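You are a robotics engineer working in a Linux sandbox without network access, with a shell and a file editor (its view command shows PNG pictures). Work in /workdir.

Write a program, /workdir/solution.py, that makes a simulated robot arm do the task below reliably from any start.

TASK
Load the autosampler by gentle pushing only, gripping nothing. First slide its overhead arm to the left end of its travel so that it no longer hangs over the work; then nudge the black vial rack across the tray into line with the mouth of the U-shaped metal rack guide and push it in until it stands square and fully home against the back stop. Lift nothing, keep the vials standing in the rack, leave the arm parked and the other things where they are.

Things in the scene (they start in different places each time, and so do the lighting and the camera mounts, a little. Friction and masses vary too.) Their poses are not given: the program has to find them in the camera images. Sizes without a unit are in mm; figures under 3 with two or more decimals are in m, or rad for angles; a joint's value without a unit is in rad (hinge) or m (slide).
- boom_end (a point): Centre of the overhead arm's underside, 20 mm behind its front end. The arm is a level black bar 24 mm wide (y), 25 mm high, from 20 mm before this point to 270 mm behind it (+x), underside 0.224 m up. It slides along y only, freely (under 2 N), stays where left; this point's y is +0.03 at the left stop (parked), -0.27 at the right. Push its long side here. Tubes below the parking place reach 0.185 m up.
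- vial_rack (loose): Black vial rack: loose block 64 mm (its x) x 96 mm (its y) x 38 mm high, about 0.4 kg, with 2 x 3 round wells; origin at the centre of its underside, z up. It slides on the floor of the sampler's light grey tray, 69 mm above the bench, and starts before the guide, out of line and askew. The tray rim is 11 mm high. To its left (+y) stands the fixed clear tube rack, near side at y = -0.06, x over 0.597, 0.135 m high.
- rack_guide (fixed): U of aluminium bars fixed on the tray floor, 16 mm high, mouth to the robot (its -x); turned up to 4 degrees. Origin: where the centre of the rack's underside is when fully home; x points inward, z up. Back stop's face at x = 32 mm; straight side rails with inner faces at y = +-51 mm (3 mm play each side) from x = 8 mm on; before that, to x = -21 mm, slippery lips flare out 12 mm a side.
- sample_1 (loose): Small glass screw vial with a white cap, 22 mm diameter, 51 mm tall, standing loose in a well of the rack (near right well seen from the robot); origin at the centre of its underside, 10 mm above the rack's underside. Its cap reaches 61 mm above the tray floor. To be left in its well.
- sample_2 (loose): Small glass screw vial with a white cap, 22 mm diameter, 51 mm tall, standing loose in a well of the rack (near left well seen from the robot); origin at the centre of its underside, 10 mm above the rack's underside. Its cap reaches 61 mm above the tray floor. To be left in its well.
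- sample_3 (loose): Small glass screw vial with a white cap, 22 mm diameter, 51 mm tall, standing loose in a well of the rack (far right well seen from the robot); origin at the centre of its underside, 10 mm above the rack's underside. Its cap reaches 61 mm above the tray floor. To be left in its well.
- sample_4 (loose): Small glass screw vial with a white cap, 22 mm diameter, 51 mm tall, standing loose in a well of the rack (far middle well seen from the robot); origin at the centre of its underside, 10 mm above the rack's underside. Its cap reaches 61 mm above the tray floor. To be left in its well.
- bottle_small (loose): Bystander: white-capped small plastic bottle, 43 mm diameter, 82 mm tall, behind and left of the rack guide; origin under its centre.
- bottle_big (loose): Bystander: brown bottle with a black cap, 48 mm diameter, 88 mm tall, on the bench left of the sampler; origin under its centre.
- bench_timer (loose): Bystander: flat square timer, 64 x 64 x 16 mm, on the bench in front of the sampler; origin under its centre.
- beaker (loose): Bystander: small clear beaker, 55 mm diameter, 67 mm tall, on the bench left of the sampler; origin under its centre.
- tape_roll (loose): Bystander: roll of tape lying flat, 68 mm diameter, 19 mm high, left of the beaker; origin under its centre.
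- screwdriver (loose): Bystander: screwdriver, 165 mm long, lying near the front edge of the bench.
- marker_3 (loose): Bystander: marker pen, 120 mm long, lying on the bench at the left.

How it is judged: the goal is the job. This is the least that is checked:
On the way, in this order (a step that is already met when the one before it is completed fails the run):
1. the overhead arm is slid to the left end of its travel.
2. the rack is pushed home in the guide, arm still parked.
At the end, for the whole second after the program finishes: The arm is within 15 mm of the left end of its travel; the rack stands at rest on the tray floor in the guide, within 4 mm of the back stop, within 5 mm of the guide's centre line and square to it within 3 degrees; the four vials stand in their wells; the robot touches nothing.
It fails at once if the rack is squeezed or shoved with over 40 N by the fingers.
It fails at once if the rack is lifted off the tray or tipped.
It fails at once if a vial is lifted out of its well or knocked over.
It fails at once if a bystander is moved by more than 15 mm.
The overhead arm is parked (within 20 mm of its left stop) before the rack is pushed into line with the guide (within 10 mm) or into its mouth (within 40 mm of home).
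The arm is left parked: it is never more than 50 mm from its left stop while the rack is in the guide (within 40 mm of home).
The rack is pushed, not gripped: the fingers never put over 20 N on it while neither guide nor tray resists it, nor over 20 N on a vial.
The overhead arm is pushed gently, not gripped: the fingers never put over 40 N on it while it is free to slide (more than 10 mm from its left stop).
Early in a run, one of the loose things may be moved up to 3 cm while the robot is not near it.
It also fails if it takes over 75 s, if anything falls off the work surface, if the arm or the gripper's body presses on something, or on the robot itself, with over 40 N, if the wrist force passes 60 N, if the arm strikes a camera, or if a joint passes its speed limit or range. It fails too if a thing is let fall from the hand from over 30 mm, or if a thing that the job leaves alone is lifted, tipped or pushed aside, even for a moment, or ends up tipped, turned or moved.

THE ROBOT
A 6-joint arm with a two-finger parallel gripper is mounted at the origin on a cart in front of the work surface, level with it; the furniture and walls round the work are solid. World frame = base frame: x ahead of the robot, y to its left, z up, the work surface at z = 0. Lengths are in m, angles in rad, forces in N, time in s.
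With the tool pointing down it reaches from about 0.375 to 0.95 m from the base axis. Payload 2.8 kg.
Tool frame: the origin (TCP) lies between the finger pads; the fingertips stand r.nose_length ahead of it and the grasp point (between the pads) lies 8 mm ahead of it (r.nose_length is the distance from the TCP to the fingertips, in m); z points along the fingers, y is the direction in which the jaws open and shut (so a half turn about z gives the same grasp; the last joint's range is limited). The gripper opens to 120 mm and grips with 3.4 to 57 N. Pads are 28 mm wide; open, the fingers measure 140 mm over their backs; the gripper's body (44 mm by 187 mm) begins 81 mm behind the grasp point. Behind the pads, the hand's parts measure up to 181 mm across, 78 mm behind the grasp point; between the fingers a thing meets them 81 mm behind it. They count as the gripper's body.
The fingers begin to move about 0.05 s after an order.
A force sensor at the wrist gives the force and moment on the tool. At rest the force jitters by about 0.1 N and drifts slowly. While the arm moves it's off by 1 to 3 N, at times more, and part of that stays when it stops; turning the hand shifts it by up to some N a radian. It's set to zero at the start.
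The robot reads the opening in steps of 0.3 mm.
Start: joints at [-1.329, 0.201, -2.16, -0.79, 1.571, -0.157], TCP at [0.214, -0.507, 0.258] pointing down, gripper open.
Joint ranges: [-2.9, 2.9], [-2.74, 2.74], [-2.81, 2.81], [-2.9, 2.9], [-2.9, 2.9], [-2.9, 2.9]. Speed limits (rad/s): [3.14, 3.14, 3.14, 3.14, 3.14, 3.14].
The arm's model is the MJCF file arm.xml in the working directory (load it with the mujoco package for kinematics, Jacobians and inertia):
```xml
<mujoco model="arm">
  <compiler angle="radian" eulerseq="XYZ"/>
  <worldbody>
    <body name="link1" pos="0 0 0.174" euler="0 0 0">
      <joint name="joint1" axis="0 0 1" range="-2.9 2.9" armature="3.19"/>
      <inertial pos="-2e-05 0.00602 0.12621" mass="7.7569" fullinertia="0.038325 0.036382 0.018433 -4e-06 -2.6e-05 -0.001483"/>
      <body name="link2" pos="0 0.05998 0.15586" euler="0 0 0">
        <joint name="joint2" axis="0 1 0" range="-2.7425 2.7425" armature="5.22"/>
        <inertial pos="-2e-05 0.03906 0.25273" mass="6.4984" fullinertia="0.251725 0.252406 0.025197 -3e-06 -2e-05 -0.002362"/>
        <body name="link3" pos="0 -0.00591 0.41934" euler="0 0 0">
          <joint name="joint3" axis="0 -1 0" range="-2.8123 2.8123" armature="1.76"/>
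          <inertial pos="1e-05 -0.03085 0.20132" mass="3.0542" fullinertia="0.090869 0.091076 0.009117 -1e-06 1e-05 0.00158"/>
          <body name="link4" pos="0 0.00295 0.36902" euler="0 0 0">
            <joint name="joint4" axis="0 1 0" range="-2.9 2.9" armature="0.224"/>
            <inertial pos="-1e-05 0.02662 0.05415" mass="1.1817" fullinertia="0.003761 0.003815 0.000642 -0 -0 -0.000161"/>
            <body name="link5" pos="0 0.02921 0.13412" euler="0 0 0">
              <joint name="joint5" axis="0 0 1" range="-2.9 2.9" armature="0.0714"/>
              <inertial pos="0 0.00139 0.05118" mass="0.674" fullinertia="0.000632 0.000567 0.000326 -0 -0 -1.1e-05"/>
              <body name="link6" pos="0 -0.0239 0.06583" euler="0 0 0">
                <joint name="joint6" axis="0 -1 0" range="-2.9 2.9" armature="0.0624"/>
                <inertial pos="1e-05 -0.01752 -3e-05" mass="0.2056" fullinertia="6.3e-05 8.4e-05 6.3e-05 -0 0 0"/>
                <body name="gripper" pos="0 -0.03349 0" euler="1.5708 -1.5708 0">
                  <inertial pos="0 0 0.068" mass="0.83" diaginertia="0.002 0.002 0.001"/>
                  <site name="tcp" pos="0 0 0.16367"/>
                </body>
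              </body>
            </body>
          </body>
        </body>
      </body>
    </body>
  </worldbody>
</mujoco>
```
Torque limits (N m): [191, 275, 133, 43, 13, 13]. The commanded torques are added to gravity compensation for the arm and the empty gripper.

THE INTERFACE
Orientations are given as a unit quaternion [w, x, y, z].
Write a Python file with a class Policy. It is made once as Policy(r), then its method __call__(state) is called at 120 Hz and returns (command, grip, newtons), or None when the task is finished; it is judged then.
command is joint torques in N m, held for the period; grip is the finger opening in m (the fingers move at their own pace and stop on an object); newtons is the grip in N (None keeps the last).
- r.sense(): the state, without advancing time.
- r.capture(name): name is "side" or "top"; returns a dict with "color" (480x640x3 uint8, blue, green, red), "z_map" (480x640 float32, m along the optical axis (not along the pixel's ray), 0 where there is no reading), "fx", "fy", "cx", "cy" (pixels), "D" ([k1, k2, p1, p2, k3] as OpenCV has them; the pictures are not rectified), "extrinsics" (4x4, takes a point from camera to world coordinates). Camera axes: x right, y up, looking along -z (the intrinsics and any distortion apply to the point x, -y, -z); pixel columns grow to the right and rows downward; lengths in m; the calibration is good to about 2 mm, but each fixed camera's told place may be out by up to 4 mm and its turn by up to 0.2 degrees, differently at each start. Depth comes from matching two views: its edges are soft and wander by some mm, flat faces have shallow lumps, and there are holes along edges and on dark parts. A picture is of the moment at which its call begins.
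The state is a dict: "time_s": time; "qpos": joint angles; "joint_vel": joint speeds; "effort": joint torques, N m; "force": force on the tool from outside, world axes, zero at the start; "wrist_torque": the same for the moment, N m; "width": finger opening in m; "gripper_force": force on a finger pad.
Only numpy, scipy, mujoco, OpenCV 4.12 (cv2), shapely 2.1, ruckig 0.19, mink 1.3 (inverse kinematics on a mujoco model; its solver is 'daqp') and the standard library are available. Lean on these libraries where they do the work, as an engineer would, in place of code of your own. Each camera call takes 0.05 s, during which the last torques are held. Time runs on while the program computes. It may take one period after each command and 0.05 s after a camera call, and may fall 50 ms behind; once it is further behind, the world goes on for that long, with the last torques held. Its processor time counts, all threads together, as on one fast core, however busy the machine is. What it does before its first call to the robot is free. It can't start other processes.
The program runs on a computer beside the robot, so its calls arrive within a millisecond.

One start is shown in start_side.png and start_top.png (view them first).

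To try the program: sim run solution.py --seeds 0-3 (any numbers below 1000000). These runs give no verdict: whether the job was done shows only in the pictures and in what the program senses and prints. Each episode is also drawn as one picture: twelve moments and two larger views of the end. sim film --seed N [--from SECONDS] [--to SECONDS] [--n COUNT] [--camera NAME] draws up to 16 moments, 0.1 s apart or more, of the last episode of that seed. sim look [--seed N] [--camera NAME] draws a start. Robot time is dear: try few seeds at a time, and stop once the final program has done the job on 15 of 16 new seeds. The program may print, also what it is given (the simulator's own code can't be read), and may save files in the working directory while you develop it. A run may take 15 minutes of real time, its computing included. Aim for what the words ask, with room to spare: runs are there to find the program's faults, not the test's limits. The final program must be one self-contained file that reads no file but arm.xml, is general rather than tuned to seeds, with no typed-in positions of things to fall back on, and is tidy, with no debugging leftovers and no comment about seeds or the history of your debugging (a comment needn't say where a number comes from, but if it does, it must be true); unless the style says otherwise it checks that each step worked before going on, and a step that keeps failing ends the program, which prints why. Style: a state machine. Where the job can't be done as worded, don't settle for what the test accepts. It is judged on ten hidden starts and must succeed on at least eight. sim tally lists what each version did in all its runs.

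View /workdir/start_side.png

View /workdir/start_top.png

```bash
cd /workdir; ls -la; cat arm.xml; sim --help; sim run --help; sim look --help; nproc; which python python3
```

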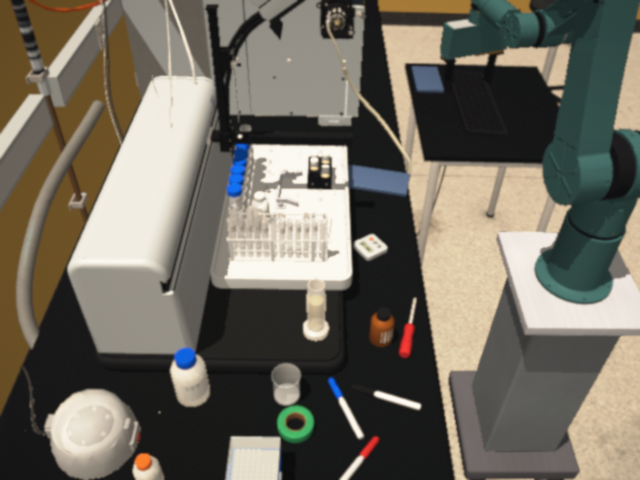

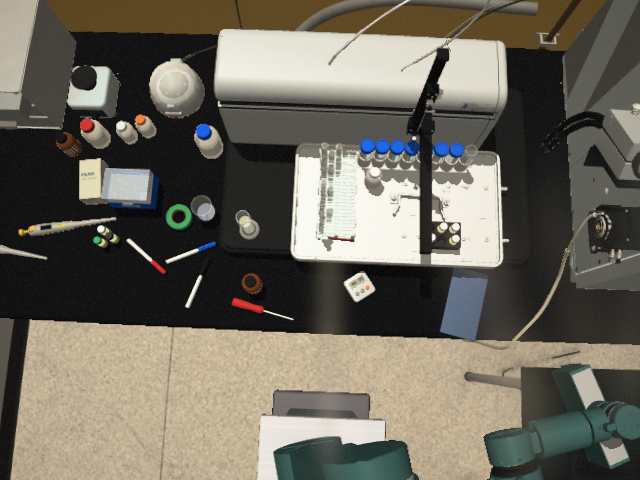

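```text
total 856
drwxr-xr-x  3 agent agent   4096 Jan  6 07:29 .
drwxr-xr-x 23 root  root    4096 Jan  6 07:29 ..
-rw-r--r--  1 agent agent   2091 Jan  1  1970 arm.xml
drwxr-xr-x  2 agent agent   4096 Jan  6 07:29 pics
-rw-r--r--  1 agent agent 365287 Jan  1  1970 start_side.png
-rw-r--r--  1 agent agent 488974 Jan  1  1970 start_top.png
<mujoco model="arm">
  <compiler angle="radian" eulerseq="XYZ"/>
  <worldbody>
    <body name="link1" pos="0 0 0.174" euler="0 0 0">
      <joint name="joint1" axis="0 0 1" range="-2.9 2.9" armature="3.19"/>
      <inertial pos="-2e-05 0.00602 0.12621" mass="7.7569" fullinertia="0.038325 0.036382 0.018433 -4e-06 -2.6e-05 -0.001483"/>
      <body name="link2" pos="0 0.05998 0.15586" euler="0 0 0">
        <joint name="joint2" axis="0 1 0" range="-2.7425 2.7425" armature="5.22"/>
        <inertial pos="-2e-05 0.03906 0.25273" mass="6.4984" fullinertia="0.251725 0.252406 0.025197 -3e-06 -2e-05 -0.002362"/>
        <body name="link3" pos="0 -0.00591 0.41934" euler="0 0 0">
          <joint name="joint3" axis="0 -1 0" range="-2.8123 2.8123" armature="1.76"/>
          <inertial pos="1e-05 -0.03085 0.20132" mass="3.0542" fullinertia="0.090869 0.091076 0.009117 -1e-06 1e-05 0.00158"/>
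          <body name="link4" pos="0 0.00295 0.36902" euler="0 0 0">
            <joint name="joint4" axis="0 1 0" range="-2.9 2.9" armature="0.224"/>
            <inertial pos="-1e-05 0.02662 0.05415" mass="1.1817" fullinertia="0.003761 0.003815 0.000642 -0 -0 -0.000161"/>
            <body name="link5" pos="0 0.02921 0.13412" euler="0 0 0">
              <joint name="joint5" axis="0 0 1" range="-2.9 2.9" armature="0.0714"/>
              <inertial pos="0 0.00139 0.05118" mass="0.674" fullinertia="0.000632 0.000567 0.000326 -0 -0 -1.1e-05"/>
              <body name="link6" pos="0 -0.0239 0.06583" euler="0 0 0">
                <joint name="joint6" axis="0 -1 0" range="-2.9 2.9" armature="0.0624"/>
                <inertial pos="1e-05 -0.01752 -3e-05" mass="0.2056" fullinertia="6.3e-05 8.4e-05 6.3e-05 -0 0 0"/>
                <body name="gripper" pos="0 -0.03349 0" euler="1.5708 -1.5708 0">
                  <inertial pos="0 0 0.068" mass="0.83" diaginertia="0.002 0.002 0.001"/>
                  <site name="tcp" pos="0 0 0.16367"/>
                </body>
              </body>
            </body>
          </body>
        </body>
      </body>
    </body>
  </worldbody>
</mujoco>usage: sim [-h] {run,look,film,tally} ...

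positional arguments:
  {run,look,film,tally}

options:
  -h, --help            show this help message and exit
usage: sim run [-h] [--seeds SEEDS] [--film] program

positional arguments:
  program

options:
  -h, --help     show this help message and exit
  --seeds SEEDS
  --film
usage: sim look [-h] [--seed SEED] [--camera CAMERA]

options:
  -h, --help       show this help message and exit
  --seed SEED
  --camera CAMERA
4
/bin/python
/bin/python3
```

```bash
cd /workdir; mkdir -p data; cat > cap.py <<'E'
import numpy as np, pickle, glob
class Policy:
    def __init__(s,r):
        s.r=r; print('nose',r.nose_length, [a for a in dir(r) if not a.startswith('_')])
    def __call__(s,st):
        d={n:[s.r.capture(n) for _ in range(2)] for n in('top','side')}
        k=len(glob.glob('data/s*.pkl'))
        pickle.dump(d,open(f'data/s{k}.pkl','wb')); print(k,st)
        return None
E
sim run cap.py --seeds 0-3; ls data pics; python -c "import matplotlib"
```

```text
seed 0: ran (1.5 s)
  peaks (forces smoothed over 0.04 s; joint_speed as a share of its limit): {'wrist_N': 0.56, 'joint_speed': 0.01}
  printed:
    nose 0.019 ['MotionError', 'capture', 'nose_length', 'sense']
    0 {'time_s': 0.0, 'qpos': array([-1.32939574,  0.20543148, -2.16648656, -0.78626531,  1.57080466,
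           -0.15741834]), 'joint_vel': array([ 4.48076966e-04, -2.58897893e-04, -9.03919761e-04, -3.76483099e-04,
           -7.46357954e-04, -2.92235153e-05]), 'effort': array([ 9.01180671e-03, -2.33301010e+01,  1.49111226e+01, -3.58635934e+00,
           -2.01282673e-03,  4.30737574e-03]), 'force': array([0., 0., 0.]), 'wrist_torque': array([-5.06505935e-05, -7.12670032e-04,  4.31101514e-04]), 'gripper_force': 0.0, 'width': 0.120032}
seed 1: ran (1.5 s)
  peaks (forces smoothed over 0.04 s; joint_speed as a share of its limit): {'wrist_N': 0.56, 'joint_speed': 0.01}
  printed:
    nose 0.019 ['MotionError', 'capture', 'nose_length', 'sense']
    1 {'time_s': 0.0, 'qpos': array([-1.32938728,  0.20543924, -2.16649836, -0.78627373,  1.57080705,
           -0.15739595]), 'joint_vel': array([-1.67886869e-04,  1.75313652e-04, -7.72545293e-04, -4.28389895e-05,
            9.67677131e-04,  7.47981391e-04]), 'effort': array([ 1.13488731e-02, -2.33442332e+01,  1.49164566e+01, -3.58475885e+00,
            9.89634354e-03,  1.00325493e-02]), 'force': array([0., 0., 0.]), 'wrist_torque': array([0.00826025, 0.00550652, 0.00311255]), 'gripper_force': 0.0, 'width': 0.120032}
seed 2: ran (1.5 s)
  peaks (forces smoothed over 0.04 s; joint_speed as a share of its limit): {'wrist_N': 0.56, 'joint_speed': 0.01}
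  printed:
    nose 0.019 ['MotionError', 'capture', 'nose_length', 'sense']
    2 {'time_s': 0.0, 'qpos': array([-1.32937589,  0.20543953, -2.16649292, -0.7862661 ,  1.57079784,
           -0.15738916]), 'joint_vel': array([-0.00027896, -0.00038082,  0.00055452,  0.00031561,  0.00053608,
           -0.00068419]), 'effort': array([ 9.05052265e-03, -2.33537330e+01,  1.49107014e+01, -3.58657418e+00,
           -1.03492409e-03, -7.76665111e-03]), 'force': array([0., 0., 0.]), 'wrist_torque': array([-0.0001268 ,  0.00120003,  0.00090494]), 'gripper_force': 0.0, 'width': 0.120032}
seed 3: ran (1.5 s)
  peaks (forces smoothed over 0.04 s; joint_speed as a share of its limit): {'wrist_N': 0.56, 'joint_speed': 0.01}
  printed:
    nose 0.019 ['MotionError', 'capture', 'nose_length', 'sense']
    3 {'time_s': 0.0, 'qpos': array([-1.3293841 ,  0.205438  , -2.16650137, -0.78626706,  1.57081844,
           -0.15740041]), 'joint_vel': array([-4.25654986e-04,  4.63342204e-04,  8.55643761e-05,  4.92921420e-04,
           -1.79612456e-04, -4.75009333e-04]), 'effort': array([ 3.03973539e-05, -2.33696937e+01,  1.49082734e+01, -3.57448327e+00,
            4.05070283e-03, -1.54900323e-03]), 'force': array([0., 0., 0.]), 'wrist_torque': array([-0.00650284,  0.00101852,  0.00495728]), 'gripper_force': 0.0, 'width': 0.120032}
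4 run
data:
s0.pkl
s1.pkl
s2.pkl
s3.pkl

pics:
Traceback (most recent call last):
  File "<string>", line 1, in <module>
    import matplotlib
ModuleNotFoundError: No module named 'matplotlib'
```

```bash
cd /workdir; cat > v.py <<'E'
import numpy as np,pickle,cv2
np.set_printoptions(precision=4,suppress=True)
def proj(c,P):
    T=np.linalg.inv(c['extrinsics']); p=(P@T[:3,:3].T+T[:3,3])*[1,-1,-1]
    K=np.array([[c['fx'],0,c['cx']],[0,c['fy'],c['cy']],[0,0,1]])
    return cv2.projectPoints(p.reshape(-1,3),np.zeros(3),np.zeros(3),K,np.array(c['D'],float))[0].reshape(P.shape[:-1]+(2,))
def cloud(c):
    K=np.array([[c['fx'],0,c['cx']],[0,c['fy'],c['cy']],[0,0,1]])
    u,v=np.meshgrid(np.arange(640.),np.arange(480.))
    n=cv2.undistortPoints(np.stack([u,v],-1).reshape(-1,1,2),K,np.array(c['D'],float)).reshape(480,640,2)
    z=c['z_map']; p=np.stack([n[...,0]*z,-n[...,1]*z,-z],-1)
    T=c['extrinsics']; return p@T[:3,:3].T+T[:3,3]
if __name__=='__main__':
  for n,(x0,x1,y0,y1) in dict(top=(340,520,110,310),side=(190,370,60,260)).items():
    A=[];B=[]
    for k in range(4):
        c=pickle.load(open(f'data/s{k}.pkl','rb'))[n][0]
        print(n,c['fx'],c['fy'],c['cx'],c['cy'],c['D'],c['extrinsics'][:3])
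        P=cloud(c); h=cv2.applyColorMap(np.clip((P[...,2]-.05)/.1*255,0,255).astype('u1'),cv2.COLORMAP_JET); h[c['z_map']==0]=0
        f=lambda i:cv2.resize(i[y0:y1,x0:x1],None,fx=2.7,fy=2.7,interpolation=cv2.INTER_CUBIC)
        A.append(f(c['color']));B.append(f(h))
    cv2.imwrite(f'{n}.png',np.vstack([np.hstack(A),np.hstack(B)]))
E
python v.py
```

View /workdir/top.png

View /workdir/side.png

```text
top 543.357876459313 543.357876459313 321.12003524708604 239.6738506671633 [-0.0713  0.      0.      0.      0.    ] [[-0.0031  0.9789 -0.2044  0.3266]
 [-1.     -0.0028  0.0018  0.0489]
 [ 0.0012  0.2044  0.9789  1.4343]]
top 543.357876459313 543.357876459313 321.12003524708604 239.6738506671633 [-0.0713  0.      0.      0.      0.    ] [[-0.0191  0.9834 -0.1802  0.3289]
 [-0.9998 -0.0179  0.008   0.0375]
 [ 0.0046  0.1803  0.9836  1.4314]]
top 543.357876459313 543.357876459313 321.12003524708604 239.6738506671633 [-0.0713  0.      0.      0.      0.    ] [[-0.0286  0.9797 -0.1985  0.3134]
 [-0.9996 -0.0296 -0.0023  0.0309]
 [-0.0081  0.1984  0.9801  1.4581]]
top 543.357876459313 543.357876459313 321.12003524708604 239.6738506671633 [-0.0713  0.      0.      0.      0.    ] [[-0.0124  0.9822 -0.1872  0.3289]
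 [-0.9999 -0.0133 -0.0039  0.0304]
 [-0.0063  0.1871  0.9823  1.4534]]
side 603.8334004468437 603.8334004468437 324.25663124445776 235.6772293071173 [-0.0446  0.      0.      0.      0.    ] [[-0.9997 -0.0224  0.0092  0.5888]
 [ 0.0217 -0.659   0.7518  1.0154]
 [-0.0108  0.7518  0.6593  1.0251]]
side 603.8334004468437 603.8334004468437 324.25663124445776 235.6772293071173 [-0.0446  0.      0.      0.      0.    ] [[-0.9993 -0.0301  0.0235  0.6063]
 [ 0.0376 -0.6686  0.7427  1.0206]
 [-0.0067  0.743   0.6692  1.0481]]
side 603.8334004468437 603.8334004468437 324.25663124445776 235.6772293071173 [-0.0446  0.      0.      0.      0.    ] [[-0.9994 -0.0322  0.0086  0.6109]
 [ 0.0281 -0.6737  0.7384  1.0143]
 [-0.018   0.7383  0.6743  1.0428]]
side 603.8334004468437 603.8334004468437 324.25663124445776 235.6772293071173 [-0.0446  0.      0.      0.      0.    ] [[-0.9996  0.027  -0.0001  0.5885]
 [-0.0184 -0.6786  0.7342  1.011 ]
 [ 0.0198  0.734   0.6789  1.0392]]
```

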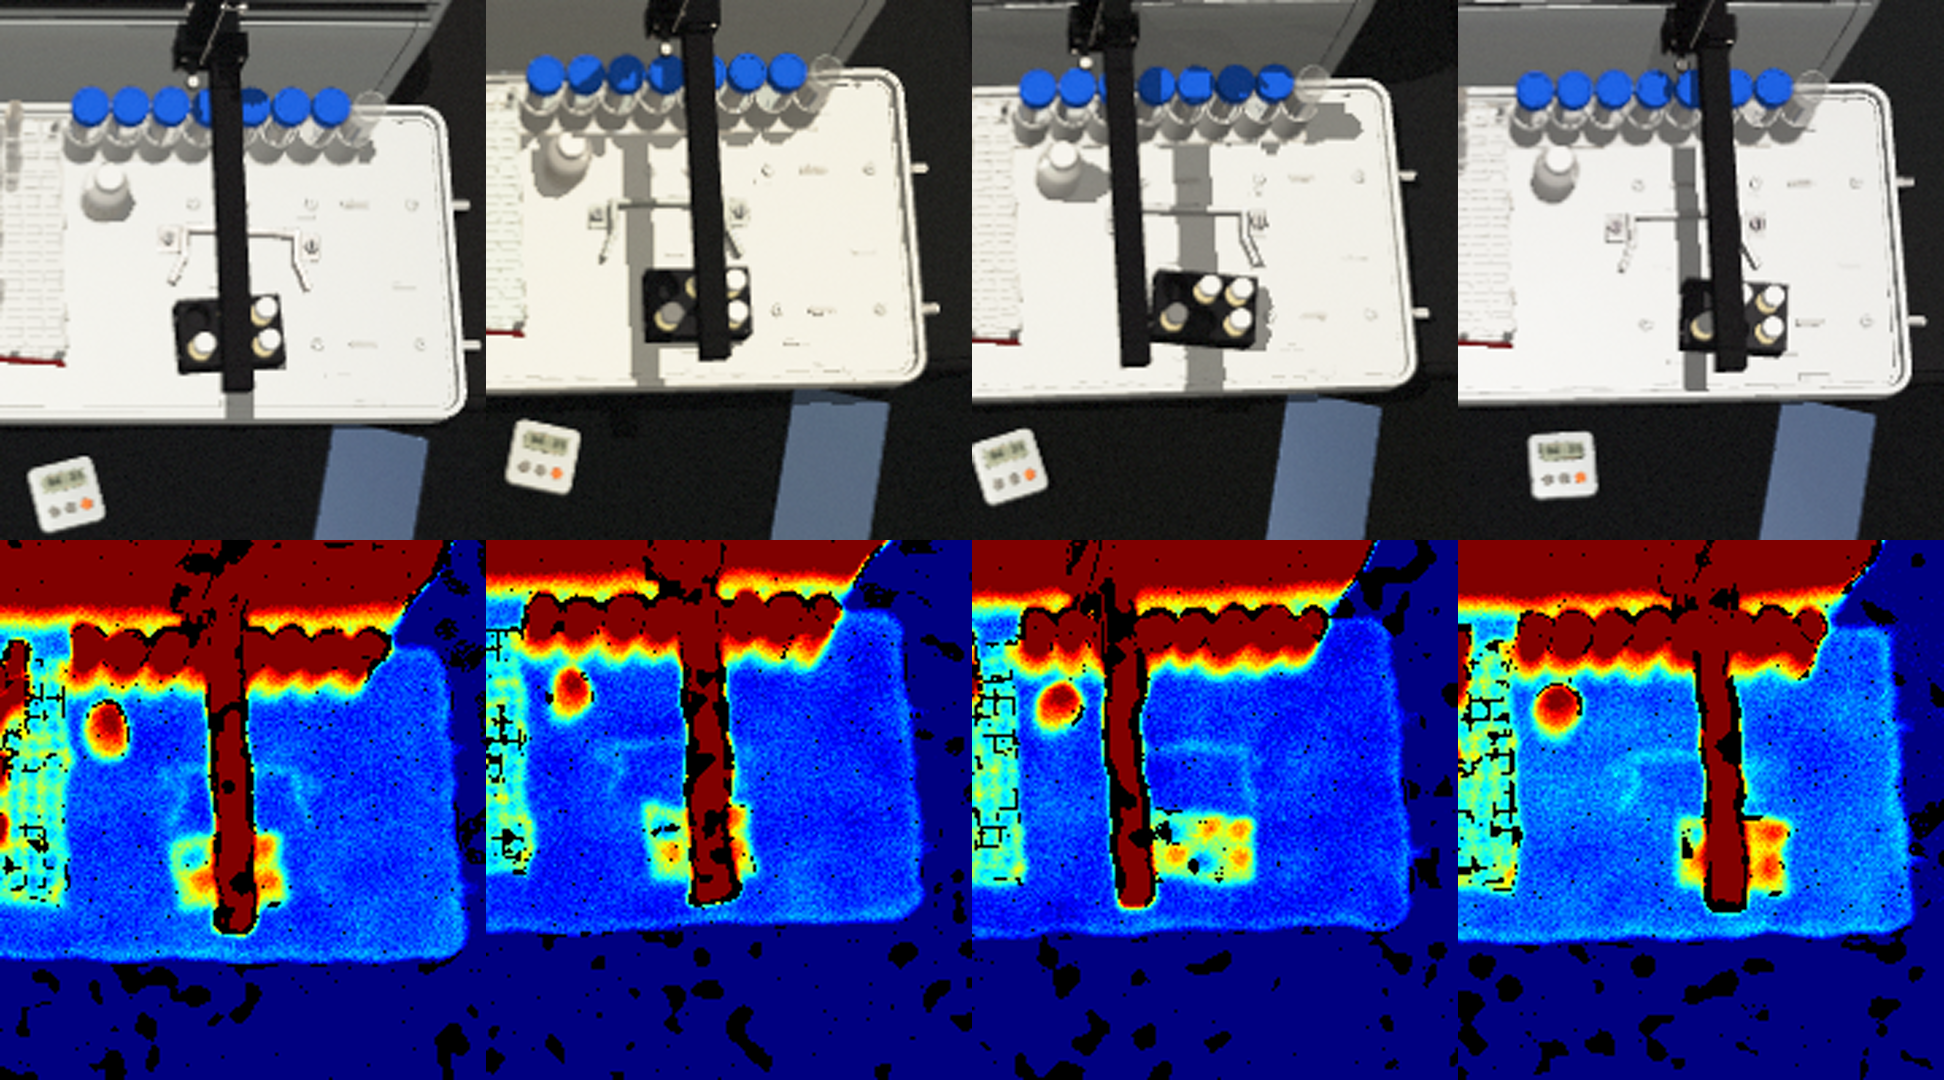

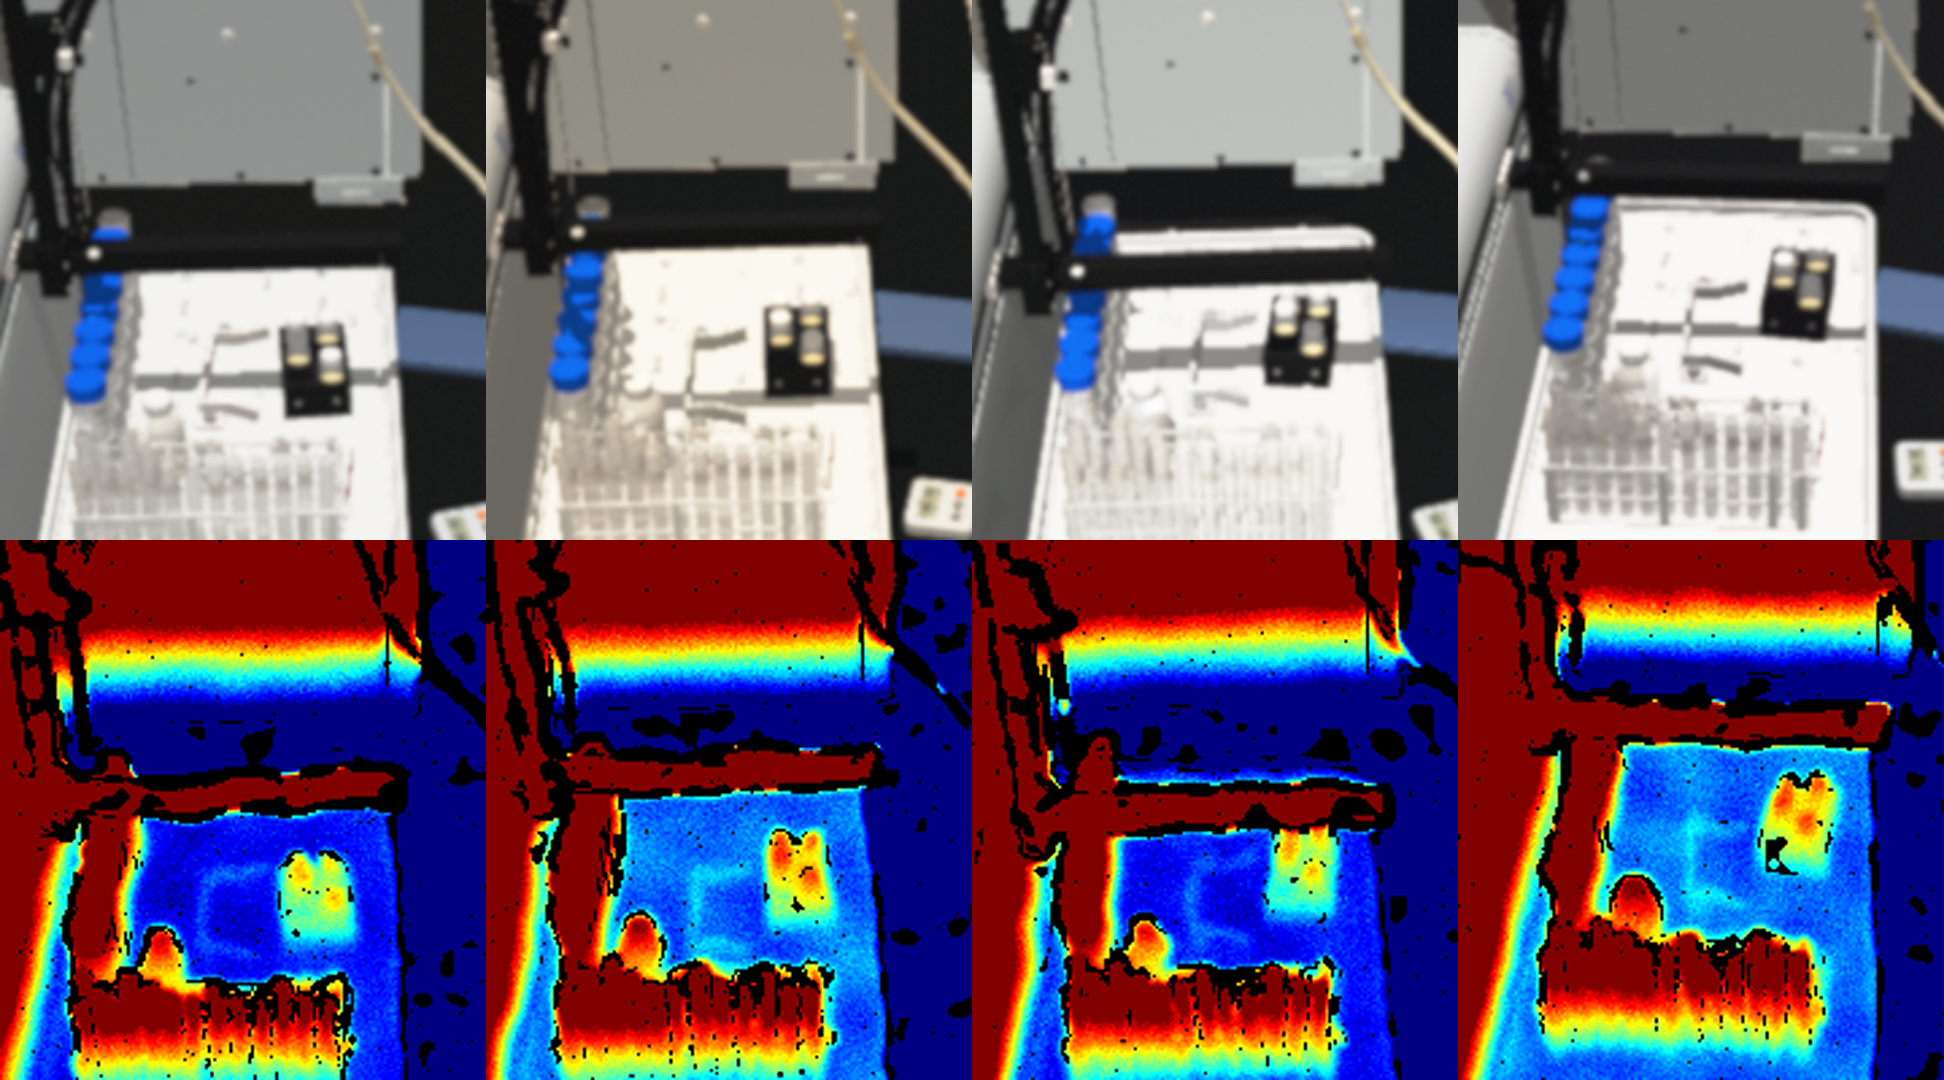

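```bash
cd /workdir; cat > o.py <<'E'
from v import *
import sys
def ortho(c,img,z,x0=.48,x1=.82,y0=-.42,y1=-.02,res=.0008):
    X,Y=np.meshgrid(np.arange(x1,x0,-res),np.arange(y1,y0,-res),indexing='ij')
    uv=proj(c,np.stack([X,Y,X*0+z],-1)).astype('f4')
    o=cv2.remap(img,uv[...,0],uv[...,1],cv2.INTER_CUBIC)
    for x in np.arange(.5,x1,.05):
        r=int((x1-x)/res); cv2.line(o,(0,r),(12,r),(0,0,255)); cv2.putText(o,'%.2f'%x,(14,r),0,.4,(0,0,255))
    for y in np.arange(-.4,y1,.05):
        r=int((y1-y)/res); cv2.line(o,(r,0),(r,12),(0,0,255)); cv2.putText(o,'%.2f'%y,(r-15,24),0,.4,(0,0,255))
    return o
if __name__=='__main__':
  rows=[[],[],[]]
  for k in range(4):
    d=pickle.load(open(f'data/s{k}.pkl','rb')); c=d['top'][0]
    rows[0].append(ortho(c,c['color'],.08))
    P=cloud(c);P2=cloud(d['top'][1]); 
    fl=np.median(P[...,2][(abs(P[...,0]-.64)<.08)&(abs(P[...,1]+.22)<.15)&(P[...,2]<.09)])
    m=(c['z_map']>0)&(abs(P[...,0]-.64)<.08)&(abs(P[...,1]+.32)<.03)
    print(fl, np.std((P-P2)[...,2][m]),np.std(P[...,2][m]), np.std(c['color'][m].astype(float)-d['top'][1]['color'][m]))
    h=cv2.applyColorMap(np.clip((P[...,2]-fl+.005)/.02*255,0,255).astype('u1'),cv2.COLORMAP_JET)
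    rows[1].append(ortho(c,h,.08))
    b=P[(c['z_map']>0)&(P[...,2]>.21)&(P[...,2]<.28)&(P[...,0]>.45)&(P[...,0]<.72)&(abs(P[...,1]+.12)<.2)]
    print(len(b),np.percentile(b,[1,50,99],axis=0))
    c=d['side'][0]
    rows[2].append(ortho(c,c['color'],.077))
  cv2.imwrite('o.png',np.vstack([np.hstack(r) for r in rows]))
E
python o.py
```

View /workdir/o.png

```text
0.06931625794916818 0.10403730832811119 0.003556142566009506 0.8434328303610397
633 [[ 0.5485 -0.2092  0.2118]
 [ 0.6331 -0.1906  0.2444]
 [ 0.7172 -0.1829  0.2526]]
0.06751290647862662 0.08993264321104569 0.0034109611375888545 0.7845526979629133
619 [[ 0.5407 -0.2191  0.2138]
 [ 0.6257 -0.2021  0.2435]
 [ 0.7184 -0.1921  0.2512]]
0.06757825639823634 0.10189931330604095 0.0037537436305243614 0.955756818688744
536 [[ 0.5499 -0.1624  0.2125]
 [ 0.6251 -0.1445  0.2441]
 [ 0.7179 -0.1354  0.2522]]
0.07282652439182591 0.13049558729867727 0.019950242623178235 1.2335920790409727
660 [[ 0.5494 -0.2535  0.2115]
 [ 0.6198 -0.232   0.2486]
 [ 0.7187 -0.225   0.2569]]
```

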